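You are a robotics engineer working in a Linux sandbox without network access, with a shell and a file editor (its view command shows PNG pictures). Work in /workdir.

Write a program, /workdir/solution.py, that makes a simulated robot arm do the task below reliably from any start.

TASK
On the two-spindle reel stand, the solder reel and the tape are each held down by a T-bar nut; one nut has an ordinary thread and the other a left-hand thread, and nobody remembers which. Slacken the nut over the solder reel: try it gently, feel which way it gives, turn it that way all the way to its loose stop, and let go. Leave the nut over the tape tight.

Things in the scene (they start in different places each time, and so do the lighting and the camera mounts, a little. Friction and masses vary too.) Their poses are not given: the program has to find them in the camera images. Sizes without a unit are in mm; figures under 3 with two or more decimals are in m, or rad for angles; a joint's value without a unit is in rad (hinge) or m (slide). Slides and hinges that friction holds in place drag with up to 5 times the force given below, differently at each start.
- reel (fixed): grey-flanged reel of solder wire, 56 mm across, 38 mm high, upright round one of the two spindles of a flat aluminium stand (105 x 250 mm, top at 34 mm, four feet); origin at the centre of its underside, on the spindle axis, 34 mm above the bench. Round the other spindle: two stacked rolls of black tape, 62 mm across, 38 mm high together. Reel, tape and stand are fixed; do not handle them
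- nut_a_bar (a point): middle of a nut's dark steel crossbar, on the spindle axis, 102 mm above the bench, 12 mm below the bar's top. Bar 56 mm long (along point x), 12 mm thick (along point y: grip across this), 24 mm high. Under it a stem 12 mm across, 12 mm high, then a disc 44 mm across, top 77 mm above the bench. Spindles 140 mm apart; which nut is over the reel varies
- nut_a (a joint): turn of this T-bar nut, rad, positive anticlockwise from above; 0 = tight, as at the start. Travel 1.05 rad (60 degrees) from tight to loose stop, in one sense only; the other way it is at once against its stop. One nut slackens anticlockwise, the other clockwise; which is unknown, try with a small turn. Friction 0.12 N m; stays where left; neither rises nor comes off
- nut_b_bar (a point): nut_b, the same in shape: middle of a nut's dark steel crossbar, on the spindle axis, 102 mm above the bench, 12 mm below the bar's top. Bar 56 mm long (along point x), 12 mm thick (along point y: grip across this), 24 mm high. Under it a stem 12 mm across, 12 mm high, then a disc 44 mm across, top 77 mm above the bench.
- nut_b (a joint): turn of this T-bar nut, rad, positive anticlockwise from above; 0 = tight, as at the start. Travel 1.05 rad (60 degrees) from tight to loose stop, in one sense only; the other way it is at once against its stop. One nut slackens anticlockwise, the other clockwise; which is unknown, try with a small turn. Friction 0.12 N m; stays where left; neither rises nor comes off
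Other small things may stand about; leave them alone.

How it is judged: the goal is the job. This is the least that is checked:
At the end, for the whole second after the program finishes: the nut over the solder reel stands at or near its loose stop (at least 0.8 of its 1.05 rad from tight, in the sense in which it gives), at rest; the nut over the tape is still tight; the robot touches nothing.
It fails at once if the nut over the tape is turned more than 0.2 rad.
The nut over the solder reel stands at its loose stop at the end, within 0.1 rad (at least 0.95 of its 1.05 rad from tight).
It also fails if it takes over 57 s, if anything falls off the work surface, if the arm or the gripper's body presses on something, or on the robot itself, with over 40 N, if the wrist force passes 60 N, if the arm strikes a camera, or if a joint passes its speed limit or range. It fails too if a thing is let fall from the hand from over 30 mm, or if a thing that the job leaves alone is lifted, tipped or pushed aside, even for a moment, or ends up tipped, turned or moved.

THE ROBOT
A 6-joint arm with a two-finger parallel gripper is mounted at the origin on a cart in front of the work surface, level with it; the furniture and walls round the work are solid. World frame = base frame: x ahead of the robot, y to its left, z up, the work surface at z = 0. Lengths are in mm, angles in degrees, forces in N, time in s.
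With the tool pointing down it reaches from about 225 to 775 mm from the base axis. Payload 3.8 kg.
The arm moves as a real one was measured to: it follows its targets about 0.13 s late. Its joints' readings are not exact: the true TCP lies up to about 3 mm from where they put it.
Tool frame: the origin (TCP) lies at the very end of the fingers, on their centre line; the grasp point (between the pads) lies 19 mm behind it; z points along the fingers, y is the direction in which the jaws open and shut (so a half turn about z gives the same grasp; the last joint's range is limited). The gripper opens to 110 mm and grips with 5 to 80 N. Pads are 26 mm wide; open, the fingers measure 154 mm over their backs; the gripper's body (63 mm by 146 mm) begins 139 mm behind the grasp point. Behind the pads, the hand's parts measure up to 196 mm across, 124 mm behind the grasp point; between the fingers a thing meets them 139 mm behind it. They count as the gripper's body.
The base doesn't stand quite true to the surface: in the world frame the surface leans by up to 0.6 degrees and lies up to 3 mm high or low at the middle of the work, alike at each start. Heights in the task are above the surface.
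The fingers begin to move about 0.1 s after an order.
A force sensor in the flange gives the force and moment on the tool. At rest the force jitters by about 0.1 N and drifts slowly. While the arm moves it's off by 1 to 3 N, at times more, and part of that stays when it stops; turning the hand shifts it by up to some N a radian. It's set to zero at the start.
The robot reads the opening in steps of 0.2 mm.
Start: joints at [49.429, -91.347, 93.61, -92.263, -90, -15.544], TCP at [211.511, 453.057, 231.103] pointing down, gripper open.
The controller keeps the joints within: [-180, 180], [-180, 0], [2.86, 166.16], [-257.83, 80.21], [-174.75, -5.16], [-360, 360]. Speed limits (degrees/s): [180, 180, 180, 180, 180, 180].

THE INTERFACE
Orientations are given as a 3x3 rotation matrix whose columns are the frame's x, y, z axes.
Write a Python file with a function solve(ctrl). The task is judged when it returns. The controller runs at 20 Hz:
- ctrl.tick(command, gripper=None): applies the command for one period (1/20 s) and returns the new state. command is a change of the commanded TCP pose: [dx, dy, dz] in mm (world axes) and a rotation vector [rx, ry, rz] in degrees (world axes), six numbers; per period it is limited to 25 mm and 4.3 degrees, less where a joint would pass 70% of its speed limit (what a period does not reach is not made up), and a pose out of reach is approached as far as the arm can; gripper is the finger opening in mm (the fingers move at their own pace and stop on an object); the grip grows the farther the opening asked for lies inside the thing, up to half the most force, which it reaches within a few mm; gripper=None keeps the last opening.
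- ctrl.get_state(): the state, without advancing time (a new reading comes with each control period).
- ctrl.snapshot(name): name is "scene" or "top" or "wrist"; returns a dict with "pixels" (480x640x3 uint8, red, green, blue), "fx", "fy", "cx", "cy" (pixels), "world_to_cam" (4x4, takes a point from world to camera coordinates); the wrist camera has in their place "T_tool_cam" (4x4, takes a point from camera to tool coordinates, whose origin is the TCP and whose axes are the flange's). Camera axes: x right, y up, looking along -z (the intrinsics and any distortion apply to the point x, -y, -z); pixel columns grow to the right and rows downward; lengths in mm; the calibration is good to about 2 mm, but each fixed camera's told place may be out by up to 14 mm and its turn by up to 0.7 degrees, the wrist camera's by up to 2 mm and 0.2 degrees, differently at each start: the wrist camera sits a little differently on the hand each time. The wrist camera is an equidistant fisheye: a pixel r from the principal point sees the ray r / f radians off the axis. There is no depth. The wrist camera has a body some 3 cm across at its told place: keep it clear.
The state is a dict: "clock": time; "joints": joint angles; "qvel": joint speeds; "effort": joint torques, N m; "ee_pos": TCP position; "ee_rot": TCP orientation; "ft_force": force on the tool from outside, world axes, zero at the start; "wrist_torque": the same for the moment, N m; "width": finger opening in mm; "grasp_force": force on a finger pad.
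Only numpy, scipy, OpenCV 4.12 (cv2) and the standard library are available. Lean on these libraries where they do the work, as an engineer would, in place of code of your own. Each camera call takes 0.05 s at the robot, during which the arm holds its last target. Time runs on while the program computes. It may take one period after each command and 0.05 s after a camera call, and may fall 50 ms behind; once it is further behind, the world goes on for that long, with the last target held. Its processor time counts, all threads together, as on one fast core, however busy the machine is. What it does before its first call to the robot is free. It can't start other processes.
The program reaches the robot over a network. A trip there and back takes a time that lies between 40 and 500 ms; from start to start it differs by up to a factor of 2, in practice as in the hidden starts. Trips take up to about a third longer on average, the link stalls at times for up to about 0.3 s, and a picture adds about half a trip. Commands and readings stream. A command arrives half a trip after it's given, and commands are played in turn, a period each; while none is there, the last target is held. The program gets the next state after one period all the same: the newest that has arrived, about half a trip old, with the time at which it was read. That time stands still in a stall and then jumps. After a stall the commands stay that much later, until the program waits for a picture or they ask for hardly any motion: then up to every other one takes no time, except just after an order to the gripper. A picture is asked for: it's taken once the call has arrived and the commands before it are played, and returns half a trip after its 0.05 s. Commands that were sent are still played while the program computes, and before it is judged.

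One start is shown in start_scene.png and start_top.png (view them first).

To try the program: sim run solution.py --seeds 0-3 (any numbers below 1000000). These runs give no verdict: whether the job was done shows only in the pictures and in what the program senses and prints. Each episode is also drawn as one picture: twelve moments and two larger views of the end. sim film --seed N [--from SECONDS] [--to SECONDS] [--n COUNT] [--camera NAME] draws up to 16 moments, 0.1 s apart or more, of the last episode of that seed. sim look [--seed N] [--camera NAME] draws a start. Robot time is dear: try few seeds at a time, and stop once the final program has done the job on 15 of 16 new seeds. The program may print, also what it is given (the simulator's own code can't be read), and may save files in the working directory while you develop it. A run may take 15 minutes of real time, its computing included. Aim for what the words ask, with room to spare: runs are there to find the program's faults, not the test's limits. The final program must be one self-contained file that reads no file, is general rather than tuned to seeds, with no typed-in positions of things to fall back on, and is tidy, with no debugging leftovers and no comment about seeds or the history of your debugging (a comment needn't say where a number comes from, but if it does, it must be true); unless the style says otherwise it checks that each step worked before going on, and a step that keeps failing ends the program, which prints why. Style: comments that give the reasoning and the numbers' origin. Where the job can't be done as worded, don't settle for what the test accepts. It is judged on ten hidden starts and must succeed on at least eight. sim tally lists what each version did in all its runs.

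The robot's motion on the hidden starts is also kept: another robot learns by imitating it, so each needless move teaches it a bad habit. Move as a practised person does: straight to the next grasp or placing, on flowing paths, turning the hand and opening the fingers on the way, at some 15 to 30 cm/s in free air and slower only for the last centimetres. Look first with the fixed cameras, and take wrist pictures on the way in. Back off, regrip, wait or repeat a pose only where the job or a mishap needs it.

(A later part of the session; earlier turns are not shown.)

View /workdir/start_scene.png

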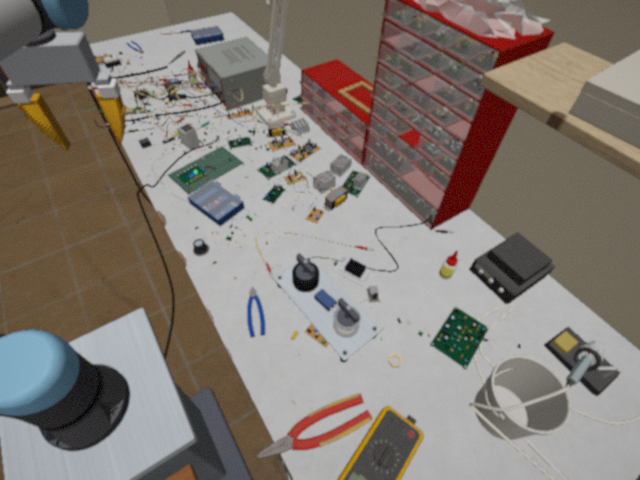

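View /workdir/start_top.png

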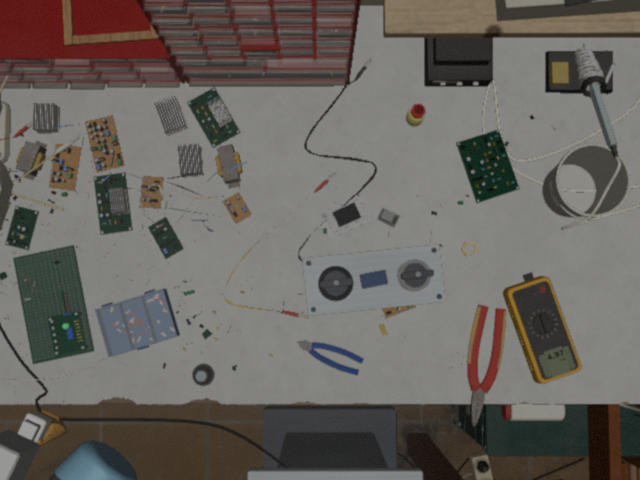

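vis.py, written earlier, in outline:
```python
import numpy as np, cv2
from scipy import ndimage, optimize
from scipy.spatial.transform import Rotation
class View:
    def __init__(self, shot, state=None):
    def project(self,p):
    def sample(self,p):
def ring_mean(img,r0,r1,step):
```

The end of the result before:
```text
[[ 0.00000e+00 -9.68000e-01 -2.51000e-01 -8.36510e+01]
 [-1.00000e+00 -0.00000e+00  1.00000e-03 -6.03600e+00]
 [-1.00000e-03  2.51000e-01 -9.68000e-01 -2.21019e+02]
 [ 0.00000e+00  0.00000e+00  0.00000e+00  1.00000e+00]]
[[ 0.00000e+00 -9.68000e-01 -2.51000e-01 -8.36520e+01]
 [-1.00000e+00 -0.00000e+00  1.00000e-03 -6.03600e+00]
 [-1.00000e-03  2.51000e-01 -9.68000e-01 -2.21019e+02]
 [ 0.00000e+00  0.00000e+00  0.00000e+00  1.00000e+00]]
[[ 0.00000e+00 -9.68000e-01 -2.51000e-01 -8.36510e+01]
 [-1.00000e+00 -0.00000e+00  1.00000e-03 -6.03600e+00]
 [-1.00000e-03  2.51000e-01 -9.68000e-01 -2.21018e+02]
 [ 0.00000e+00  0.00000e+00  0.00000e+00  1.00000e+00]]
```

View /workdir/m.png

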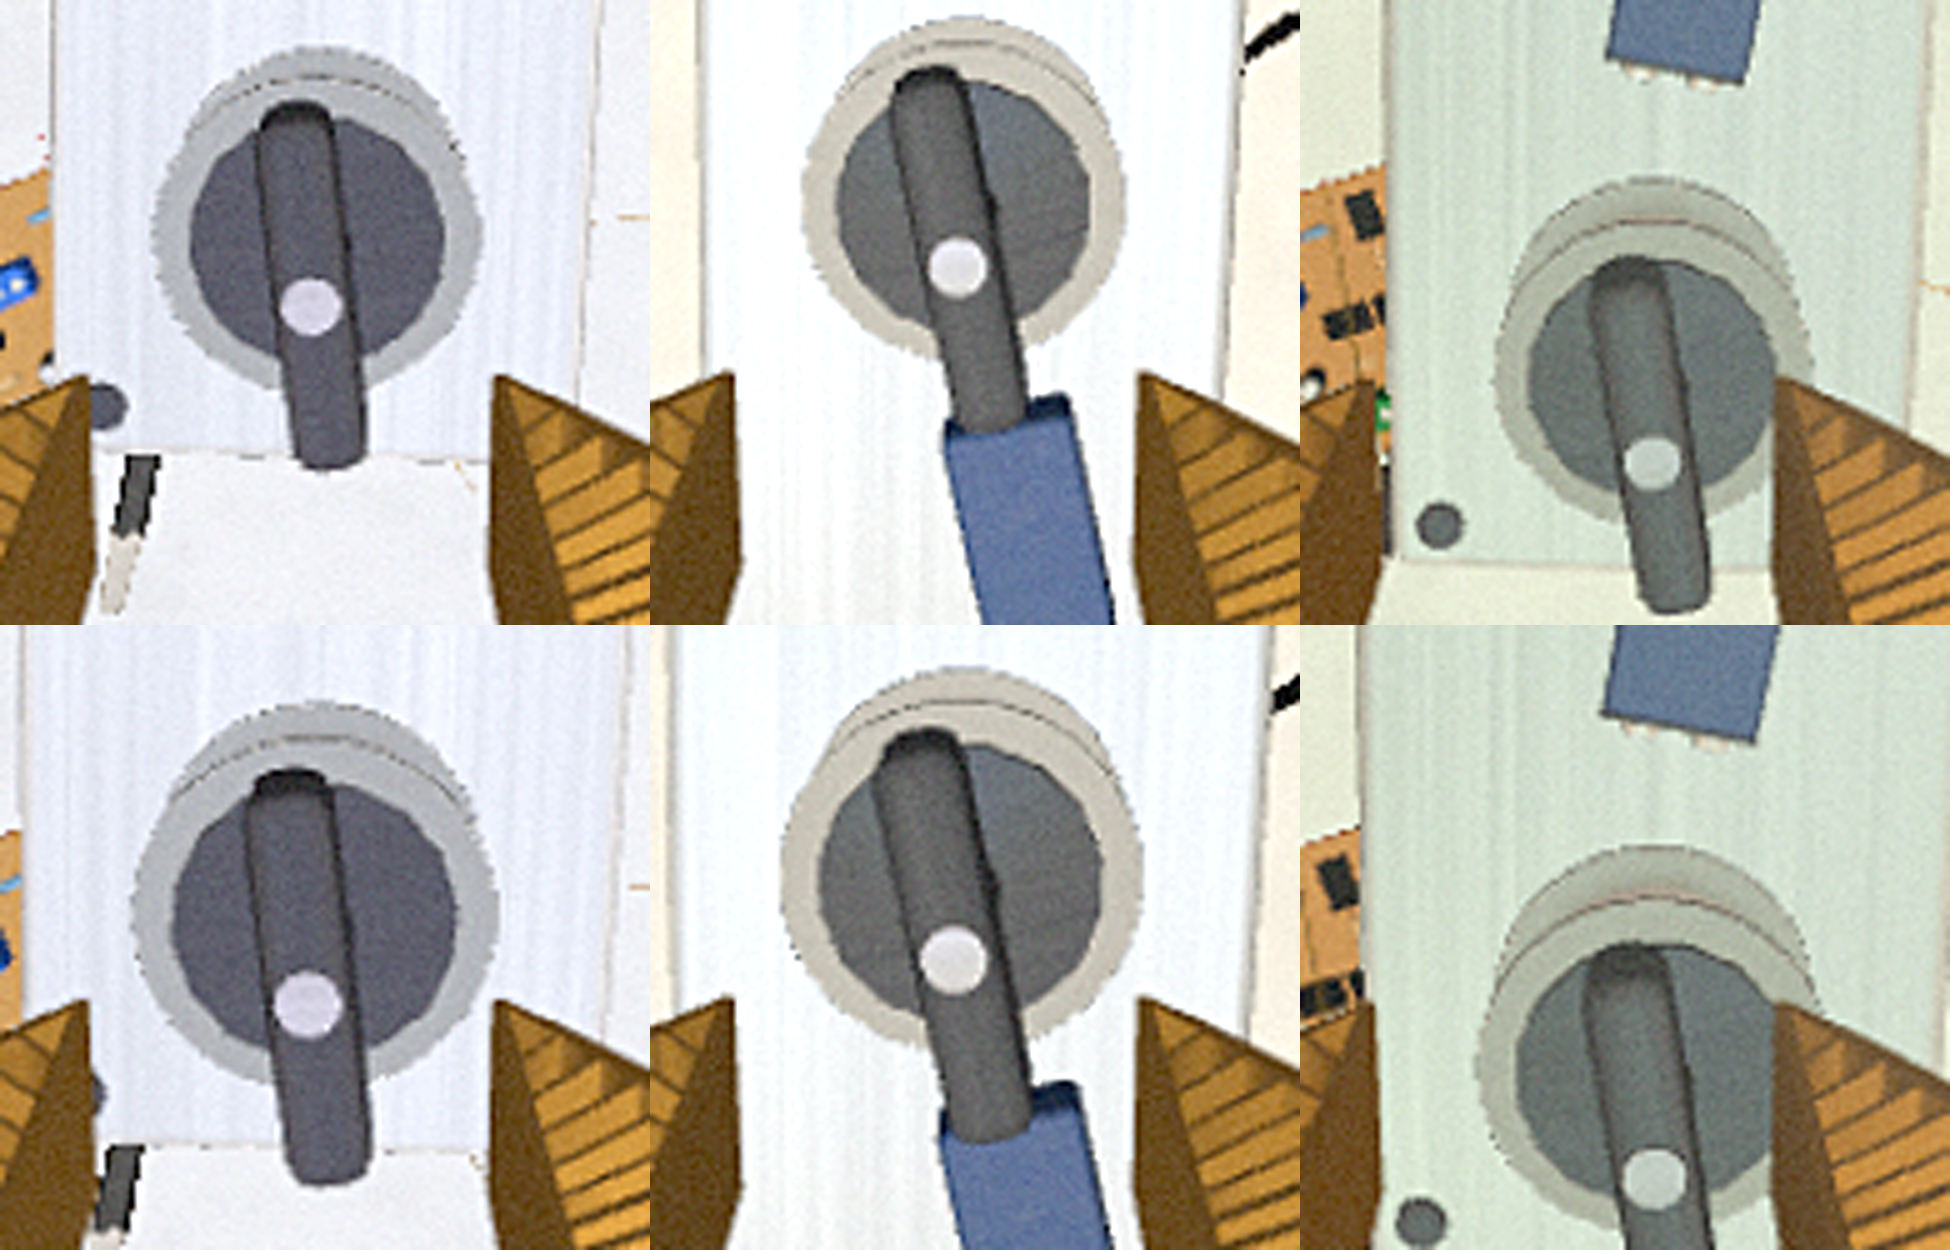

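```bash
cd /workdir; cat >> vis.py <<'E'

def plan_view(view,centre,half,step,z):
    t=np.arange(-half,half+step/2,step)
    x,y=np.meshgrid(centre[0]+t,centre[1]+t,indexing='ij')
    pts=np.dstack([x,y,np.full_like(x,z)])
    return pts,np.log(view.sample(pts)+5)
def find_dot(view,guess,half):
    step=.5
    pts,plan=plan_view(view,guess,half,step,114)
    # brightest ring sector
    n=16; gx,gy=np.mgrid[-n:n+1,-n:n+1]*step; r=np.hypot(gx,gy); a=np.arctan2(gy,gx)
    ring=[]
    for k in range(8):
        m=((r>5.2)&(r<6.5)&(np.cos(a-k*np.pi/4)>np.cos(np.pi/8))).astype(np.float32)
        ring.append(cv2.filter2D(plan,-1,m/m.sum()))
    sc=ring_mean(plan,0,3.5,step)-np.max(ring,0)
    i=np.unravel_index(sc.argmax(),sc.shape)
    d=np.linalg.norm(pts-pts[i],axis=2)
    g=np.exp(plan); lo=np.median(g[(d>5.2)&(d<6.5)]); hi=np.median(g[d<3])
    w=np.clip((g-lo)/(hi-lo)*2-.5,0,1)*(d<6)
    s2=sc.copy(); s2[d<8]=-9
    return (pts*w[...,None]).sum((0,1))/w.sum(),sc[i],s2.max(),np.sqrt(w.sum()*step**2/np.pi)
def bar_angle(view,top):
    ang=np.radians(np.arange(0,180,.5))
    s=np.r_[-25:-7:1.,8:26:1.]; v=np.arange(-9,9.1,.5)
    u=np.stack([np.cos(ang),np.sin(ang),0*ang],-1); n=np.stack([-np.sin(ang),np.cos(ang),0*ang],-1)
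    pts=top-[0,0,3]+u[:,None,None]*s[None,:,None,None]+n[:,None,None]*v[None,None,:,None]
    prof=np.log(view.sample(pts)+5).mean(1)
    g=np.diff(prof,axis=1)**2; k=g.shape[1]//2
    sc=np.sqrt(g[:,:k-6].sum(1)*g[:,k+6:].sum(1))
    sc=ndimage.gaussian_filter1d(sc,2,mode='wrap')
    i=sc.argmax(); far=np.abs(np.sin(ang-ang[i]))>.35
    return np.degrees(ang[i]),sc[i]/sc[far].max()
E
python3 - <<'E'
import pickle,glob,cv2,numpy as np,time
from vis import *
np.set_printoptions(precision=2,suppress=True)
for f in sorted(glob.glob('data/w_*')):
    d=pickle.load(open(f,'rb')); b,_=find_spindles(View(d['top'])); print(b[0][1:3])
    for im,st in d['w']:
        t=time.time()
        v=View(im,st); p,*q=find_dot(v,b[0][1],35); p2,*q2=find_dot(v,p[:2]+np.subtract(b[0][2],b[0][1]),15)
        k=140/np.linalg.norm(p-p2); P=v.eye+(p-v.eye)*k
        print(p,np.array(q),np.array(q2),P,np.array(bar_angle(v,P)),round(time.time()-t,3))
E
```

```text
((np.float64(516.0), np.float64(-90.0)), (np.float64(526.0), np.float64(52.0)))
[520.5  -84.74 114.  ] [0.81 0.02 4.53] [1.71 0.81 2.05] [521.25 -76.84 145.14] [92.5  34.11] 0.089
[519.95 -83.77 114.  ] [0.81 0.02 4.52] [1.59 0.81 2.13] [520.76 -76.01 145.06] [92.5  35.35] 0.065
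[519.98 -83.1  114.  ] [0.8  0.15 4.45] [0.8  0.09 4.39] [520.01 -82.88 114.8 ] [92.5  48.06] 0.063
[519.77 -83.95 114.  ] [0.78 0.1  4.51] [0.87 0.8  2.62] [520.57 -76.39 140.7 ] [92.5 52.5] 0.063
[519.69 -83.3  114.  ] [0.77 0.1  4.5 ] [0.84 0.79 1.89] [520.59 -74.87 140.19] [92.5  20.95] 0.07
[519.63 -84.13 114.  ] [0.8  0.09 4.52] [0.79 0.04 4.42] [519.76 -82.92 117.73] [92.5  36.69] 0.066
((np.float64(474.0), np.float64(24.0)), (np.float64(484.0), np.float64(-116.0)))
[476.5   36.02 114.  ] [0.76 0.02 4.5 ] [0.74 0.05 4.54] [476.47  36.87 117.6 ] [106.    52.45] 0.067
[476.07  36.86 114.  ] [0.75 0.04 4.5 ] [0.74 0.04 4.49] [476.05  37.74 117.82] [105.5   59.34] 0.071
[475.97  37.52 114.  ] [0.77 0.02 4.4 ] [0.67 0.13 4.41] [475.96  37.6  114.31] [105.5   46.63] 0.065
[475.96  36.65 114.  ] [0.77 0.06 4.46] [0.69 0.17 4.42] [475.94  37.53 117.34] [105.5   41.16] 0.063
[475.82  37.46 114.  ] [0.79 0.15 4.4 ] [0.71 0.02 4.47] [475.82  37.52 114.2 ] [105.5   28.29] 0.064
[475.82  36.51 114.  ] [0.78 0.16 4.48] [0.75 0.13 4.48] [475.79  37.58 117.57] [105.5   27.35] 0.064
((np.float64(520.0), np.float64(-82.0)), (np.float64(518.0), np.float64(62.0)))
[ 530.74 -101.56  114.  ] [0.56 0.02 4.43] [0.48 0.13 4.39] [ 530.68 -100.54  117.02] [100.    20.73] 0.063
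[ 530.07 -100.48  114.  ] [0.55 0.03 4.35] [0.49 0.21 4.4 ] [530.02 -99.54 116.81] [100.    23.68] 0.06
[529.94 -99.52 114.  ] [0.56 0.14 4.38] [0.73 0.5  2.23] [529.35 -87.76 145.62] [99.5  21.01] 0.062
[ 529.98 -100.73  114.  ] [0.57 0.21 4.39] [0.5  0.38 4.41] [529.92 -99.6  117.01] [100.    50.69] 0.064
[529.78 -99.62 114.  ] [0.58 0.31 4.35] [0.5  0.34 4.34] [529.78 -99.65 113.94] [100.    41.98] 0.065
[ 529.79 -101.02  114.  ] [0.58 0.24 4.43] [0.76 0.5  1.78] [529.21 -88.88 142.  ] [99.5  17.98] 0.061
```

```bash
cd /workdir; python3 - <<'E'
s=open('vis.py').read()
s=s.replace("plan_view(view,guess,half,step,114)","plan_view(view,guess,half+8,step,114)").replace("    i=np.unravel_index(sc.argmax(),sc.shape)\n    d=","    sc[:n]=sc[-n:]=-9; sc[:,:n]=sc[:,-n:]=-9\n    i=np.unravel_index(sc.argmax(),sc.shape)\n    d=")
open('vis.py','w').write(s)
E
(cat vis.py; cat <<'E'
import pickle,time
def solve(ctrl):
    s=ctrl.get_state(); d={'state':s,'top':ctrl.snapshot('top'),'w':[],'log':[]}
    b,_=find_spindles(View(d['top'])); reel=np.array(b[0][1]); tape=np.array(b[0][2])
    u=tape-reel; a=np.degrees(np.arctan2(u[1],u[0]))%180-180
    cur=np.r_[s['ee_pos'],np.degrees(np.arctan2(s['ee_rot'][1,0],s['ee_rot'][0,0]))]
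    def go(g,T,w,tag,lin=False):
        g=np.array(g,float); D=g-cur
        n=int(T*20); t=np.arange(n+1)/n
        for k in np.diff(t if lin else 10*t**3-15*t**4+6*t**5):
            st=ctrl.tick(np.r_[D[:3]*k,0,0,D[3]*k],w); cur[:]+=D*k; d['log'].append((tag,cur.copy(),st))
    go([*reel,175,a],2.6,70,'fly'); go(cur,.15,70,'fly')
    im=ctrl.snapshot('wrist'); st=ctrl.get_state(); d['w'].append((im,st))
    v=View(im,st); p,*q=find_dot(v,reel,35); p2,*q2=find_dot(v,p[:2]+tape-reel,15)
    P=v.eye+(p-v.eye)*140/np.linalg.norm(p-p2); a=bar_angle(v,P)[0]-180; print(P,a,q,q2)
    go([*P[:2],P[2]-29,a],1.0,34,'down'); go(cur,.5,34,'wait')
    go(cur,1.5,0,'close')
    d['w'].append((ctrl.snapshot('wrist'),ctrl.get_state()))
    c=cur.copy(); ux=np.array([np.cos(np.radians(a)),np.sin(np.radians(a)),0,0]); uy=np.array([-ux[1],ux[0],0,0])
    for off,tag in ((.5*uy,'y+'),(-.5*uy,'y-'),(0*uy,'y0'),(.5*ux,'x+'),(0*ux,'x0')):
        go(c+off,.3,0,tag); go(cur,.5,0,tag)
    for r in (5,-5):
        go(c+[0,0,0,r],1.2 if r>0 else 2,0,'r%d'%r,True); go(cur,.6,0,'h')
    d['w'].append((ctrl.snapshot('wrist'),ctrl.get_state()))
    pickle.dump(d,open('/workdir/data/g_%d.pkl'%time.time_ns(),'wb'))
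E
) > probe3.py; sim run probe3.py --seeds 1,3
cat > show.py <<'E'
import pickle,glob,sys,numpy as np
np.set_printoptions(precision=2,suppress=True,linewidth=200)
for f in sorted(glob.glob('data/g_*')):
    d=pickle.load(open(f,'rb')); print(f)
    for tag,c,s in d['log'][70::2]:
        R=s['ee_rot']; print(tag,'%.2f'%s['clock'],'%.2f %.2f'%(c[3],np.degrees(np.arctan2(R[1,0],R[0,0]))),s['ee_pos']-c[:3],R.T@s['ft_force'],s['wrist_torque'],'%.1f %.1f'%(s['width'],s['grasp_force']))
E
python3 show.py
```

```text
seed 1: ran (17.9 s, 0.12 s of it while the program computed)
  peaks (forces smoothed over 0.04 s; joint_speed as a share of its limit): {'wrist_N': 10.32, 'joint_speed': 0.44}
  printed:
    [ 530.21240939 -100.02667221  116.86380539] -80.0 [np.float32(0.55500937), np.float32(0.019881725), np.float32(4.426557)] [np.float32(0.49584293), np.float32(0.03184271), np.float32(4.4156065)]
seed 3: ran (18.19 s, 0.1 s of it while the program computed)
  peaks (forces smoothed over 0.04 s; joint_speed as a share of its limit): {'wrist_N': 17.0, 'joint_speed': 0.39}
  printed:
    [476.12963298  37.25431553 117.59438324] -74.5 [np.float32(0.75093746), np.float32(0.021896362), np.float32(4.4506307)] [np.float32(0.6981516), np.float32(0.01570797), np.float32(4.551475)]
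seed 1 drawn, picture: /workdir/pics/film_6_1.png
seed 3 drawn, picture: /workdir/pics/film_6_3.png
2 run
data/g_1799219078462282578.pkl
down 4.74 -75.16 -84.81 [ -1.61 -11.27  73.27] [-0.27  0.73  0.34] [-0.02  0.   -0.01] 34.5 0.0
down 4.83 -74.60 -83.71 [ -1.47 -10.67  69.2 ] [-0.71  1.2   0.17] [-0.01  0.   -0.01] 34.1 0.0
down 4.95 -74.50 -81.47 [-1.05 -8.17 52.88] [-0.33  1.94  0.82] [-0.    0.01 -0.01] 33.9 0.0
wait 5.08 -74.50 -78.93 [-0.65 -5.19 33.55] [ 1.16 -0.87  0.91] [ 0.   -0.02  0.01] 33.9 0.0
wait 5.17 -74.50 -77.10 [-0.44 -3.02 19.53] [0.67 0.44 2.11] [ 0.02 -0.03  0.  ] 33.9 0.0
wait 5.25 -74.50 -76.21 [-0.58 -1.9  12.52] [0.05 1.01 1.81] [ 0.04  0.04 -0.  ] 33.9 0.0
wait 5.37 -74.50 -75.35 [-0.14 -0.99  6.38] [0.12 0.33 0.41] [-0.   -0.01 -0.01] 33.9 0.0
wait 5.47 -74.50 -74.79 [-0.09 -0.32  2.1 ] [-0.22  0.61  1.01] [ 0.01 -0.01 -0.  ] 33.9 0.0
close 5.56 -74.50 -74.58 [-0.1  -0.06  0.48] [-0.1   0.1   1.05] [-0.   -0.01  0.01] 33.9 0.0
close 5.63 -74.50 -74.53 [-0.04 -0.02  0.13] [0.25 0.14 1.01] [-0.01 -0.02 -0.  ] 33.9 0.0
close 5.73 -74.50 -74.51 [-0.01 -0.01  0.03] [0.11 0.13 0.43] [-0.   -0.02  0.  ] 33.9 0.0
close 5.83 -74.50 -74.50 [ 0.   -0.01  0.  ] [ 0.31 -0.15  0.7 ] [-0.   -0.02 -0.  ] 33.9 0.0
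close 5.92 -74.50 -74.50 [ 0.  0. -0.] [0.14 0.07 0.75] [-0.   -0.02  0.  ] 33.9 0.0
close 6.01 -74.50 -74.50 [ 0. -0.  0.] [ 0.02 -0.03  0.76] [ 0. -0. -0.] 27.2 0.0
close 6.17 -74.50 -74.50 [-0.81 -0.27 -0.16] [-0.41  9.75 -4.71] [-0.7   2.98  0.08] 10.0 40.0
close 6.28 -74.50 -74.50 [-0.81 -0.26 -0.16] [-0.26  9.75 -4.4 ] [-0.69  2.98  0.09] 10.0 40.0
close 6.38 -74.50 -74.50 [-0.81 -0.26 -0.15] [-0.51  9.81 -4.44] [-0.69  2.97  0.09] 10.0 40.0
close 6.47 -74.50 -74.50 [-0.81 -0.27 -0.16] [-0.59  9.69 -4.61] [-0.68  2.97  0.08] 10.0 40.0
close 6.54 -74.50 -74.50 [-0.81 -0.27 -0.16] [-0.51  9.73 -4.63] [-0.69  2.97  0.08] 10.0 40.0
close 6.64 -74.50 -74.50 [-0.81 -0.26 -0.16] [-0.51  9.9  -4.67] [-0.69  2.97  0.09] 10.0 40.0
close 6.75 -74.50 -74.50 [-0.81 -0.26 -0.16] [-0.64  9.59 -4.63] [-0.69  2.98  0.08] 10.0 40.0
close 6.88 -74.50 -74.50 [-0.81 -0.26 -0.16] [-0.55  9.79 -4.76] [-0.69  2.97  0.09] 10.0 40.0
close 6.97 -74.50 -74.50 [-0.81 -0.26 -0.15] [-0.49  9.63 -4.78] [-0.69  2.97  0.09] 10.0 40.0
y+ 7.72 -74.50 -74.50 [-0.91 -0.29 -0.16] [-0.43  9.88 -4.68] [-0.69  2.97  0.09] 10.0 40.0
y+ 7.83 -74.50 -74.50 [-1.19 -0.36 -0.16] [-0.52  9.81 -4.76] [-0.69  2.97  0.09] 10.0 40.0
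y+ 7.95 -74.50 -74.50 [-1.29 -0.39 -0.15] [-0.47  9.91 -4.62] [-0.69  2.97  0.08] 10.0 40.0
y+ 8.01 -74.50 -74.50 [-1.29 -0.4  -0.16] [-0.32  9.76 -4.63] [-0.69  2.97  0.09] 10.0 40.0
y+ 8.11 -74.50 -74.50 [-1.29 -0.39 -0.16] [-0.35  9.64 -4.8 ] [-0.7   2.97  0.08] 10.0 40.0
y+ 8.22 -74.50 -74.50 [-1.28 -0.39 -0.16] [-0.47 10.12 -4.8 ] [-0.71  3.08  0.08] 10.0 40.0
y+ 8.32 -74.50 -74.50 [-1.22 -0.38 -0.17] [-0.64 12.29 -6.23] [-0.81  3.71  0.07] 10.0 40.0
y+ 8.43 -74.50 -74.50 [-1.18 -0.37 -0.18] [-0.55 13.87 -7.9 ] [-0.9   4.28  0.07] 10.0 40.0
y- 8.53 -74.50 -74.50 [-0.97 -0.3  -0.19] [-0.76 14.41 -7.96] [-0.93  4.42  0.06] 10.0 40.0
y- 8.61 -74.50 -74.50 [-0.4  -0.16 -0.18] [-0.7  14.52 -7.72] [-0.93  4.44  0.07] 10.0 40.0
y- 8.71 -74.50 -74.50 [-0.2  -0.1  -0.18] [-0.77 14.5  -7.79] [-0.93  4.46  0.07] 10.0 40.0
y- 8.83 -74.50 -74.50 [-0.19 -0.1  -0.18] [-0.76 14.75 -8.2 ] [-0.94  4.46  0.07] 10.0 40.0
y- 8.89 -74.50 -74.50 [-0.2  -0.1  -0.19] [-0.98 14.45 -7.79] [-0.93  4.45  0.07] 10.0 40.0
y- 8.94 -74.50 -74.50 [-0.2  -0.11 -0.18] [-0.94 14.29 -7.78] [-0.93  4.39  0.07] 10.0 40.0
y- 9.04 -74.50 -74.51 [-0.27 -0.18 -0.17] [-0.43 11.91 -5.76] [-0.91  3.58  0.07] 10.0 40.0
y- 9.21 -74.50 -74.50 [-0.42 -0.2  -0.14] [ 0.4   6.86 -1.67] [-0.64  1.81  0.07] 10.0 40.0
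y0 9.31 -74.50 -74.50 [-0.54 -0.23 -0.13] [ 0.28  6.02 -0.99] [-0.59  1.52  0.07] 10.0 40.0
y0 9.44 -74.50 -74.50 [-0.83 -0.31 -0.13] [ 0.36  5.71 -0.88] [-0.58  1.46  0.07] 10.0 40.0
y0 9.55 -74.50 -74.50 [-0.92 -0.34 -0.13] [ 0.29  5.92 -1.03] [-0.57  1.46  0.08] 10.0 40.0
y0 9.64 -74.50 -74.50 [-0.93 -0.34 -0.13] [ 0.17  5.82 -0.94] [-0.58  1.46  0.08] 10.0 40.0
y0 9.74 -74.50 -74.50 [-0.92 -0.34 -0.13] [ 0.34  5.82 -0.84] [-0.57  1.45  0.07] 10.0 40.0
y0 9.78 -74.50 -74.50 [-0.93 -0.34 -0.14] [ 0.33  5.8  -1.02] [-0.58  1.47  0.07] 10.0 40.0
y0 9.86 -74.50 -74.50 [-0.92 -0.33 -0.14] [ 0.18  6.33 -1.16] [-0.58  1.54  0.07] 10.0 40.0
y0 10.06 -74.50 -74.50 [-0.82 -0.26 -0.16] [-0.77  9.89 -4.5 ] [-0.65  2.77  0.07] 10.0 40.0
x+ 10.12 -74.50 -74.50 [-0.84 -0.16 -0.16] [-0.69 10.24 -4.49] [-0.67  2.89  0.07] 10.0 40.0
x+ 10.22 -74.50 -74.50 [-0.91  0.12 -0.16] [-0.64 10.35 -4.78] [-0.67  2.95  0.07] 10.0 40.0
x+ 10.33 -74.50 -74.50 [-0.94  0.23 -0.16] [-0.75 10.15 -4.62] [-0.69  2.96  0.07] 10.0 40.0
x+ 10.43 -74.50 -74.50 [-0.94  0.22 -0.16] [-0.55 10.47 -4.78] [-0.69  2.96  0.07] 10.0 40.0
x+ 10.53 -74.50 -74.50 [-0.94  0.22 -0.16] [-0.82 10.45 -4.64] [-0.68  2.95  0.07] 10.0 40.0
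x+ 10.62 -74.50 -74.50 [-0.93  0.17 -0.16] [-1.01 10.42 -4.61] [-0.61  3.    0.08] 10.0 40.0
x+ 10.75 -74.50 -74.50 [-0.91  0.09 -0.17] [-2.25 10.65 -5.48] [-0.18  3.24  0.04] 10.0 40.0
x+ 10.86 -74.50 -74.50 [-0.9   0.06 -0.16] [-3.21 10.76 -6.04] [0.06 3.36 0.03] 10.0 40.0
x0 10.96 -74.50 -74.49 [-0.87 -0.04 -0.17] [-3.41 11.03 -6.27] [0.1  3.37 0.04] 10.0 40.0
x0 11.05 -74.50 -74.49 [-0.79 -0.33 -0.17] [-3.46 10.83 -6.31] [0.11 3.38 0.03] 10.0 40.0
x0 11.08 -74.50 -74.49 [-0.76 -0.43 -0.17] [-3.45 10.7  -6.07] [0.11 3.37 0.04] 10.0 40.0
x0 11.22 -74.50 -74.49 [-0.77 -0.43 -0.17] [-3.38 10.99 -5.88] [0.11 3.39 0.03] 10.0 40.0
x0 11.32 -74.50 -74.49 [-0.77 -0.42 -0.17] [-3.35 11.21 -6.04] [0.1  3.37 0.03] 10.0 40.0
x0 11.44 -74.50 -74.49 [-0.77 -0.4  -0.16] [-3.26 10.85 -5.83] [0.08 3.35 0.03] 10.0 40.0
x0 11.54 -74.50 -74.49 [-0.79 -0.32 -0.16] [-2.29 10.82 -5.53] [-0.17  3.2   0.06] 10.0 40.0
x0 11.57 -74.50 -74.49 [-0.79 -0.3  -0.17] [-2.   10.83 -5.15] [-0.37  3.13  0.08] 10.0 40.0
r5 11.68 -74.08 -74.50 [-0.8  -0.26 -0.16] [-0.84 10.71 -4.66] [-0.63  2.99  0.08] 10.0 40.0
r5 11.78 -73.67 -74.50 [-0.8  -0.26 -0.15] [-0.68 10.82 -4.56] [-0.68  2.96  0.09] 10.0 40.0
r5 11.92 -73.25 -74.50 [-0.8  -0.26 -0.15] [-0.75 10.42 -4.58] [-0.69  2.96  0.09] 10.0 40.0
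r5 12.01 -72.83 -74.50 [-0.81 -0.26 -0.16] [-0.64 10.57 -4.61] [-0.69  2.98  0.08] 10.0 40.0
r5 12.11 -72.42 -74.50 [-0.81 -0.26 -0.16] [-0.84 10.48 -4.75] [-0.68  2.97  0.06] 10.0 40.0
r5 12.21 -72.00 -74.34 [-0.81 -0.26 -0.16] [-1.17 10.78 -4.83] [-0.67  2.98 -0.03] 10.0 40.0
r5 12.33 -71.58 -73.90 [-0.8  -0.25 -0.15] [-0.72 10.44 -4.77] [-0.6   3.01 -0.2 ] 10.0 40.0
r5 12.43 -71.17 -73.50 [-0.81 -0.23 -0.15] [-1.19 10.85 -5.01] [-0.54  3.05 -0.34] 10.0 40.1
r5 12.51 -70.75 -73.19 [-0.81 -0.22 -0.15] [-1.96 11.13 -4.69] [-0.49  3.05 -0.42] 10.0 40.2
r5 12.64 -70.33 -72.64 [-0.81 -0.22 -0.15] [-1.27 10.15 -4.37] [-0.49  3.04 -0.51] 10.2 40.3
r5 12.74 -69.92 -72.23 [-0.81 -0.22 -0.15] [-1.66 10.88 -4.55] [-0.49  3.04 -0.54] 10.2 40.3
r5 12.82 -69.50 -71.90 [-0.81 -0.22 -0.15] [-2.01 10.86 -5.15] [-0.49  3.05 -0.55] 10.2 40.3
h 12.93 -69.50 -71.47 [-0.8  -0.23 -0.15] [-2.21 10.33 -4.47] [-0.48  3.03 -0.55] 10.2 40.3
h 13.03 -69.50 -71.07 [-0.81 -0.22 -0.15] [-2.11 10.39 -4.41] [-0.48  3.03 -0.54] 10.2 40.3
h 13.10 -69.50 -70.80 [-0.81 -0.22 -0.16] [-2.3  10.5  -4.57] [-0.48  3.03 -0.54] 10.2 40.3
h 13.19 -69.50 -70.42 [-0.8  -0.23 -0.15] [-1.95 10.43 -4.54] [-0.49  3.01 -0.54] 10.2 40.3
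h 13.24 -69.50 -70.22 [-0.81 -0.23 -0.16] [-1.91 10.61 -4.62] [-0.49  3.02 -0.54] 10.2 40.4
h 13.34 -69.50 -69.83 [-0.81 -0.23 -0.16] [-2.34 10.66 -4.54] [-0.49  3.02 -0.55] 10.2 40.4
r-5 13.52 -70.00 -69.56 [-0.8  -0.23 -0.15] [-2.22 10.18 -4.6 ] [-0.48  3.01 -0.55] 10.2 40.4
r-5 13.62 -70.50 -69.54 [-0.8  -0.22 -0.15] [-2.31 10.1  -4.39] [-0.48  3.01 -0.54] 10.2 40.4
r-5 13.66 -71.00 -69.54 [-0.81 -0.22 -0.16] [-2.52  9.93 -4.43] [-0.48  3.01 -0.54] 10.2 40.4
r-5 13.76 -71.50 -69.53 [-0.8  -0.22 -0.15] [-2.51  9.96 -4.45] [-0.49  3.01 -0.54] 10.2 40.4
r-5 13.89 -72.00 -69.53 [-0.81 -0.23 -0.16] [-2.37  9.93 -4.37] [-0.48  3.01 -0.53] 10.2 40.4
r-5 14.05 -72.50 -69.93 [-0.8  -0.23 -0.15] [-2.61 10.4  -4.79] [-0.5   3.01 -0.41] 10.2 40.2
r-5 14.15 -73.00 -70.20 [-0.8  -0.22 -0.16] [-2.6  10.49 -4.61] [-0.51  3.01 -0.34] 10.0 40.1
r-5 14.26 -73.50 -70.58 [-0.81 -0.23 -0.16] [-2.14 10.48 -4.33] [-0.53  3.   -0.22] 10.0 40.0
r-5 14.36 -74.00 -71.04 [-0.79 -0.24 -0.15] [-1.31 10.37 -4.48] [-0.62  2.96 -0.06] 10.0 40.0
r-5 14.46 -74.50 -71.52 [-0.78 -0.27 -0.15] [-0.66 10.46 -4.3 ] [-0.72  2.92  0.12] 10.0 40.0
r-5 14.56 -75.00 -72.01 [-0.78 -0.29 -0.15] [-0.62 10.95 -3.89] [-0.79  2.89  0.28] 10.0 40.1
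r-5 14.66 -75.50 -72.50 [-0.77 -0.31 -0.15] [-0.65 11.17 -3.79] [-0.86  2.87  0.39] 10.0 40.2
r-5 14.70 -76.00 -72.71 [-0.77 -0.32 -0.15] [-1.01 10.96 -3.99] [-0.88  2.85  0.44] 10.2 40.2
r-5 14.80 -76.50 -73.16 [-0.77 -0.31 -0.14] [-0.07 10.92 -3.97] [-0.85  2.88  0.52] 10.2 40.3
r-5 14.93 -77.00 -73.79 [-0.77 -0.31 -0.14] [ 0.05 10.86 -4.29] [-0.87  2.87  0.53] 10.2 40.3
r-5 14.93 -77.50 -73.79 [-0.77 -0.31 -0.14] [ 0.05 10.86 -4.29] [-0.87  2.87  0.53] 10.2 40.3
r-5 15.15 -78.00 -74.87 [-0.78 -0.3  -0.15] [ 0.65 10.31 -4.76] [-0.87  2.9   0.52] 10.2 40.4
r-5 15.25 -78.50 -75.37 [-0.78 -0.3  -0.15] [ 0.41 10.52 -5.05] [-0.88  2.89  0.52] 10.2 40.4
r-5 15.34 -79.00 -75.77 [-0.78 -0.3  -0.15] [ 0.46 10.35 -4.92] [-0.87  2.9   0.52] 10.2 40.4
r-5 15.42 -79.50 -75.92 [-0.79 -0.31 -0.15] [ 0.75 10.23 -4.61] [-0.87  2.91  0.52] 10.2 40.4
h 15.50 -79.50 -76.19 [-0.78 -0.31 -0.15] [ 0.64  9.94 -4.24] [-0.87  2.92  0.54] 10.2 40.4
h 15.63 -79.50 -76.79 [-0.78 -0.31 -0.15] [ 0.63  9.7  -5.15] [-0.88  2.91  0.65] 10.4 40.6
h 15.75 -79.50 -77.36 [-0.79 -0.28 -0.15] [ 0.97  9.03 -4.68] [-0.86  2.92  0.77] 10.4 40.8
h 15.85 -79.50 -77.85 [-0.78 -0.31 -0.14] [ 1.51  9.66 -4.54] [-0.96  2.88  0.83] 10.6 41.0
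h 15.96 -79.50 -78.39 [-0.78 -0.33 -0.15] [ 1.94  9.76 -5.02] [-1.04  2.84  0.92] 10.8 41.3
h 16.02 -79.50 -78.72 [-0.77 -0.33 -0.14] [ 1.91 10.28 -4.02] [-0.98  2.86  0.93] 10.8 41.4
data/g_1799219078858253092.pkl
down 4.63 -80.53 -87.10 [-7.08 12.83 62.5 ] [-1.75 -2.36 -0.87] [ 0.02 -0.    0.01] 34.1 0.0
down 4.71 -80.08 -86.01 [-6.36 11.56 56.4 ] [-0.93 -2.47  0.61] [ 0.03 -0.02  0.02] 34.1 0.0
down 4.81 -80.00 -84.39 [-4.69  8.54 41.65] [-1.72 -1.79 -0.62] [-0.03 -0.06  0.02] 33.9 0.0
wait 4.92 -80.00 -82.64 [-2.84  5.13 24.89] [-1.62 -1.32  0.92] [-0.01 -0.04  0.02] 33.9 0.0
wait 5.03 -80.00 -81.39 [-1.56  2.69 12.89] [-1.65 -1.89  0.62] [-0.01 -0.05  0.02] 33.9 0.0
wait 5.13 -80.00 -80.50 [-0.67  0.98  4.48] [-1.77 -2.59 -0.02] [-0.03 -0.05  0.02] 33.9 0.0
wait 5.23 -80.00 -80.14 [-0.27  0.27  1.06] [-2.98 -2.21  0.12] [-0.   -0.03  0.02] 33.9 0.0
wait 5.33 -80.00 -80.04 [-0.09  0.06  0.18] [-2.53 -1.64 -0.17] [-0.   -0.02  0.02] 33.9 0.0
close 5.42 -80.00 -80.01 [-0.03  0.02  0.05] [-2.03 -1.88 -0.48] [-0.01 -0.02  0.02] 33.9 0.0
close 5.53 -80.00 -80.00 [-0.01  0.01  0.01] [-1.88 -1.74 -0.64] [-0.   -0.02  0.01] 33.9 0.0
close 5.60 -80.00 -80.00 [-0.01  0.    0.  ] [-2.08 -1.5  -0.67] [-0.01 -0.02  0.02] 33.9 0.0
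close 5.69 -80.00 -80.00 [ 0. -0.  0.] [-1.89 -1.51 -0.7 ] [-0.01 -0.02  0.02] 33.9 0.0
close 5.83 -80.00 -80.00 [-0.   -0.01 -0.  ] [-1.72 -1.63 -0.81] [-0.   -0.03  0.01] 33.9 0.0
close 5.92 -80.00 -80.00 [0. 0. 0.] [-2.02 -1.5  -0.56] [-0.01 -0.02  0.01] 17.1 0.0
close 6.03 -80.00 -79.99 [0.44 0.1  0.07] [-1.35 -5.02  2.21] [ 0.13 -1.6   0.04] 10.0 40.0
close 6.13 -80.00 -79.99 [0.44 0.09 0.07] [-1.56 -5.3   2.23] [ 0.12 -1.59  0.03] 10.0 40.0
close 6.23 -80.00 -79.99 [0.45 0.1  0.07] [-1.51 -5.24  2.45] [ 0.13 -1.6   0.03] 10.0 40.0
close 6.31 -80.00 -79.99 [0.45 0.1  0.07] [-1.39 -5.19  2.06] [ 0.13 -1.6   0.03] 10.0 40.0
close 6.43 -80.00 -79.99 [0.44 0.1  0.07] [-1.75 -5.3   2.12] [ 0.12 -1.6   0.03] 10.0 40.0
close 6.51 -80.00 -79.99 [0.45 0.1  0.07] [-1.45 -5.24  2.16] [ 0.13 -1.6   0.03] 10.0 40.0
close 6.61 -80.00 -79.99 [0.44 0.1  0.07] [-1.54 -5.12  2.26] [ 0.13 -1.6   0.03] 10.0 40.0
close 6.70 -80.00 -79.99 [0.44 0.1  0.07] [-1.49 -5.08  2.26] [ 0.13 -1.6   0.03] 10.0 40.0
close 6.81 -80.00 -79.99 [0.44 0.1  0.07] [-1.67 -5.26  2.29] [ 0.13 -1.6   0.04] 10.0 40.0
y+ 7.51 -80.00 -79.99 [0.34 0.08 0.07] [-1.47 -4.96  2.08] [ 0.12 -1.59  0.03] 10.0 40.0
y+ 7.59 -80.00 -79.99 [0.06 0.03 0.07] [-1.46 -5.05  2.24] [ 0.14 -1.6   0.03] 10.0 40.0
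y+ 7.70 -80.00 -79.99 [-0.05  0.01  0.07] [-1.4  -5.23  2.18] [ 0.12 -1.59  0.03] 10.0 40.0
y+ 7.81 -80.00 -79.99 [-0.05  0.01  0.07] [-1.56 -5.29  2.31] [ 0.13 -1.6   0.03] 10.0 40.0
y+ 7.89 -80.00 -79.99 [-0.04  0.03  0.06] [-1.4  -4.96  2.03] [ 0.13 -1.52  0.04] 10.0 40.0
y+ 7.99 -80.00 -79.99 [0.01 0.09 0.05] [-1.95 -3.78  0.46] [ 0.21 -1.01  0.05] 10.0 40.0
y+ 8.12 -80.00 -79.99 [0.07 0.09 0.05] [-2.35 -1.43 -1.02] [ 0.24 -0.35  0.05] 10.0 40.0
y+ 8.20 -80.00 -79.99 [0.09 0.09 0.06] [-2.58 -1.46 -0.96] [ 0.23 -0.23  0.05] 10.0 40.0
y- 8.32 -80.00 -79.99 [0.29 0.13 0.05] [-2.57 -1.28 -1.11] [ 0.23 -0.2   0.05] 10.0 40.0
y- 8.42 -80.00 -79.99 [0.86 0.23 0.05] [-2.46 -1.17 -1.15] [ 0.23 -0.21  0.05] 10.0 40.0
y- 8.52 -80.00 -79.99 [1.07 0.26 0.05] [-2.51 -1.   -1.22] [ 0.23 -0.21  0.05] 10.0 40.0
y- 8.59 -80.00 -79.99 [1.07 0.26 0.05] [-2.46 -1.26 -1.09] [ 0.23 -0.2   0.05] 10.0 40.0
y- 8.72 -80.00 -80.00 [1.03 0.21 0.06] [-2.3  -2.05 -0.33] [ 0.2  -0.5   0.06] 10.0 40.0
y- 8.78 -80.00 -80.00 [0.96 0.18 0.07] [-1.94 -4.23  1.21] [ 0.13 -1.18  0.05] 10.0 40.0
y- 8.87 -80.00 -79.99 [0.88 0.18 0.08] [-1.28 -7.04  2.85] [ 0.12 -2.18  0.05] 10.0 40.0
y- 9.00 -80.00 -79.99 [0.82 0.16 0.09] [-0.83 -9.46  4.5 ] [ 0.15 -2.91  0.06] 10.0 40.0
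y0 9.10 -80.00 -79.99 [0.71 0.15 0.09] [-0.91 -9.61  4.74] [ 0.15 -2.98  0.04] 10.0 40.0
y0 9.20 -80.00 -79.99 [0.42 0.1  0.09] [-0.85 -9.75  4.79] [ 0.14 -3.    0.04] 10.0 40.0
y0 9.29 -80.00 -79.99 [0.32 0.08 0.09] [-1.14 -9.61  4.65] [ 0.14 -3.    0.04] 10.0 40.0
y0 9.39 -80.00 -79.99 [0.31 0.09 0.08] [-0.87 -9.75  4.67] [ 0.15 -3.    0.05] 10.0 40.0
y0 9.52 -80.00 -79.99 [0.32 0.09 0.09] [-0.86 -9.74  4.56] [ 0.14 -2.99  0.04] 10.0 40.0
y0 9.60 -80.00 -79.99 [0.35 0.12 0.08] [-1.06 -9.21  4.11] [ 0.18 -2.79  0.03] 10.0 40.0
y0 9.72 -80.00 -79.99 [0.42 0.16 0.07] [-1.57 -7.16  2.43] [ 0.26 -2.08  0.05] 10.0 40.0
y0 9.81 -80.00 -79.99 [0.45 0.16 0.07] [-1.89 -5.74  1.62] [ 0.27 -1.73  0.04] 10.0 40.0
x+ 9.91 -80.00 -79.99 [0.44 0.27 0.07] [-1.86 -5.32  1.55] [ 0.25 -1.65  0.05] 10.0 40.0
x+ 10.02 -80.00 -79.99 [0.39 0.55 0.07] [-2.11 -5.28  1.75] [ 0.26 -1.62  0.04] 10.0 40.0
x+ 10.11 -80.00 -79.99 [0.37 0.65 0.07] [-2.07 -5.02  1.36] [ 0.25 -1.62  0.05] 10.0 40.0
x+ 10.19 -80.00 -79.99 [0.37 0.65 0.08] [-2.12 -5.35  1.69] [ 0.26 -1.62  0.05] 10.0 40.0
x+ 10.29 -80.00 -79.99 [0.37 0.63 0.07] [-2.08 -5.46  1.57] [ 0.3  -1.59  0.04] 10.0 40.0
x+ 10.39 -80.00 -79.99 [0.36 0.54 0.07] [-2.73 -4.93  1.19] [ 0.49 -1.47  0.05] 10.0 40.0
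x+ 10.47 -80.00 -79.99 [0.37 0.5  0.06] [-3.82 -4.92  0.42] [ 0.81 -1.32  0.03] 10.0 40.0
x+ 10.62 -80.00 -79.98 [0.38 0.48 0.05] [-4.7  -4.84 -0.  ] [ 1.05 -1.22  0.02] 10.0 40.0
x0 10.72 -80.00 -79.98 [0.39 0.38 0.05] [-4.67 -4.81  0.13] [ 1.05 -1.21  0.02] 10.0 40.0
x0 10.82 -80.00 -79.98 [0.45 0.09 0.07] [-4.8  -4.9   0.03] [ 1.06 -1.21  0.01] 10.0 40.0
x0 10.92 -80.00 -79.98 [ 0.47 -0.01  0.05] [-4.74 -4.89  0.11] [ 1.06 -1.21  0.01] 10.0 40.0
x0 10.94 -80.00 -79.98 [ 0.47 -0.01  0.07] [-4.76 -4.85 -0.17] [ 1.05 -1.21  0.01] 10.0 40.0
x0 11.03 -80.00 -79.98 [ 0.47 -0.01  0.06] [-4.84 -5.1  -0.05] [ 1.06 -1.2   0.01] 10.0 40.0
x0 11.20 -80.00 -79.98 [0.47 0.1  0.07] [-3.73 -5.35  0.53] [ 0.8  -1.37  0.03] 10.0 40.0
x0 11.29 -80.00 -79.98 [0.46 0.14 0.07] [-2.15 -5.71  1.36] [ 0.42 -1.53  0.06] 10.0 40.0
x0 11.42 -80.00 -79.99 [0.45 0.16 0.07] [-1.8  -5.66  1.63] [ 0.26 -1.61  0.07] 10.0 40.0
r5 11.49 -79.58 -79.99 [0.45 0.17 0.07] [-1.72 -5.78  1.73] [ 0.26 -1.61  0.07] 10.0 40.0
r5 11.60 -79.17 -79.99 [0.45 0.16 0.06] [-1.84 -5.82  1.54] [ 0.25 -1.61  0.07] 10.0 40.0
r5 11.70 -78.75 -79.99 [0.45 0.16 0.07] [-1.56 -5.71  1.54] [ 0.26 -1.61  0.07] 10.0 40.0
r5 11.82 -78.33 -79.99 [0.45 0.17 0.06] [-1.54 -5.78  1.74] [ 0.25 -1.61  0.08] 10.0 40.0
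r5 11.88 -77.92 -79.96 [0.45 0.16 0.07] [-1.65 -5.85  1.75] [ 0.26 -1.62  0.03] 10.0 40.0
r5 12.01 -77.50 -79.60 [0.45 0.16 0.08] [-1.12 -6.36  2.15] [ 0.24 -1.65 -0.14] 10.0 40.0
r5 12.09 -77.08 -79.29 [0.45 0.14 0.06] [-1.11 -6.44  1.96] [ 0.22 -1.66 -0.26] 10.0 40.1
r5 12.19 -76.67 -78.89 [0.45 0.12 0.06] [-1.57 -6.48  2.37] [ 0.22 -1.67 -0.35] 10.0 40.1
r5 12.29 -76.25 -78.47 [0.46 0.13 0.07] [-1.69 -6.43  1.66] [ 0.26 -1.66 -0.41] 10.0 40.2
r5 12.40 -75.83 -78.02 [0.45 0.13 0.06] [-1.17 -6.43  2.08] [ 0.28 -1.69 -0.41] 10.0 40.2
r5 12.51 -75.42 -77.57 [0.47 0.14 0.06] [-1.88 -6.47  1.31] [ 0.25 -1.71 -0.41] 10.0 40.2
r5 12.62 -75.00 -77.12 [0.48 0.14 0.07] [-2.08 -6.87  1.51] [ 0.26 -1.74 -0.42] 10.0 40.2
h 12.72 -75.00 -76.71 [0.48 0.14 0.07] [-1.94 -6.33  1.75] [ 0.26 -1.76 -0.41] 10.0 40.2
h 12.81 -75.00 -76.32 [0.49 0.15 0.07] [-2.12 -6.53  2.49] [ 0.28 -1.8  -0.41] 10.0 40.2
h 12.90 -75.00 -75.94 [0.49 0.14 0.06] [-1.86 -7.74  2.75] [ 0.29 -1.82 -0.4 ] 10.0 40.2
h 13.01 -75.00 -75.50 [0.51 0.14 0.07] [-0.64 -7.12  2.4 ] [ 0.27 -1.85 -0.4 ] 10.0 40.2
h 13.12 -75.00 -75.18 [0.51 0.14 0.06] [-1.24 -7.5   2.53] [ 0.28 -1.86 -0.4 ] 10.0 40.2
h 13.22 -75.00 -75.06 [0.51 0.15 0.06] [-1.12 -7.04  2.69] [ 0.27 -1.87 -0.41] 10.0 40.2
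r-5 13.28 -75.50 -75.03 [0.51 0.15 0.07] [-1.32 -7.34  2.5 ] [ 0.28 -1.88 -0.4 ] 10.0 40.2
r-5 13.39 -76.00 -75.02 [0.51 0.15 0.06] [-1.26 -7.28  2.51] [ 0.27 -1.86 -0.4 ] 10.0 40.2
r-5 13.49 -76.50 -75.02 [0.51 0.15 0.07] [-1.25 -7.36  2.53] [ 0.27 -1.86 -0.39] 10.0 40.2
r-5 13.62 -77.00 -75.01 [0.51 0.14 0.07] [-1.2  -7.3   2.62] [ 0.27 -1.87 -0.4 ] 10.0 40.2
r-5 13.72 -77.50 -75.14 [0.51 0.15 0.06] [-1.42 -6.91  2.83] [ 0.28 -1.88 -0.34] 10.0 40.2
r-5 13.82 -78.00 -75.55 [0.51 0.14 0.07] [-1.56 -7.9   3.66] [ 0.28 -1.88 -0.21] 10.0 40.0
r-5 13.93 -78.50 -76.02 [0.52 0.16 0.07] [-1.88 -7.09  3.92] [ 0.31 -1.88 -0.03] 10.0 40.0
r-5 14.03 -79.00 -76.50 [0.52 0.19 0.07] [-1.43 -7.14  3.24] [ 0.35 -1.84  0.16] 10.0 40.0
r-5 14.12 -79.50 -76.99 [0.5  0.19 0.06] [-1.76 -7.07  2.68] [ 0.3  -1.81  0.31] 10.0 40.1
r-5 14.21 -80.00 -77.40 [0.5  0.21 0.06] [-1.88 -7.43  2.47] [ 0.33 -1.77  0.42] 10.0 40.1
r-5 14.29 -80.50 -77.81 [0.5  0.2  0.07] [-2.09 -6.68  2.39] [ 0.27 -1.77  0.43] 10.0 40.2
r-5 14.41 -81.00 -78.31 [0.49 0.2  0.07] [-1.89 -6.18  2.73] [ 0.27 -1.73  0.43] 10.0 40.2
r-5 14.51 -81.50 -78.78 [0.48 0.2  0.06] [-2.   -6.38  3.14] [ 0.28 -1.7   0.43] 10.0 40.2
r-5 14.62 -82.00 -79.36 [0.48 0.2  0.07] [-2.19 -6.68  2.8 ] [ 0.28 -1.67  0.43] 10.0 40.2
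r-5 14.72 -82.50 -79.82 [0.47 0.19 0.07] [-1.71 -6.58  2.16] [ 0.28 -1.64  0.44] 10.0 40.2
r-5 14.82 -83.00 -80.32 [0.45 0.19 0.06] [-1.58 -6.24  2.41] [ 0.27 -1.61  0.43] 10.0 40.2
r-5 14.89 -83.50 -80.69 [0.45 0.19 0.06] [-2.16 -6.11  2.59] [ 0.28 -1.59  0.44] 10.0 40.2
r-5 14.93 -84.00 -80.86 [0.45 0.19 0.07] [-2.31 -5.57  2.07] [ 0.27 -1.58  0.43] 10.0 40.2
r-5 15.12 -84.50 -81.81 [0.44 0.19 0.06] [-1.   -5.2   1.89] [ 0.24 -1.54  0.55] 10.2 40.3
r-5 15.20 -85.00 -82.22 [0.43 0.2  0.06] [-1.03 -5.91  2.55] [ 0.18 -1.54  0.64] 10.4 40.5
h 15.32 -85.00 -82.84 [0.44 0.17 0.06] [-1.28 -5.98  3.08] [ 0.19 -1.54  0.75] 10.4 40.7
h 15.43 -85.00 -83.34 [0.43 0.2  0.06] [-1.36 -6.16  2.03] [ 0.22 -1.51  0.84] 10.6 41.0
h 15.53 -85.00 -83.83 [0.43 0.2  0.07] [-1.52 -5.76  2.49] [ 0.17 -1.5   0.9 ] 10.6 41.1
h 15.61 -85.00 -84.25 [0.43 0.19 0.06] [-1.28 -5.55  2.84] [ 0.17 -1.51  0.95] 10.8 41.4
h 15.72 -85.00 -84.73 [0.43 0.2  0.06] [-1.69 -5.45  2.61] [ 0.19 -1.48  0.98] 10.8 41.6
h 15.81 -85.00 -84.88 [0.44 0.2  0.07] [-2.07 -5.33  2.57] [ 0.19 -1.48  1.  ] 11.0 41.7
```

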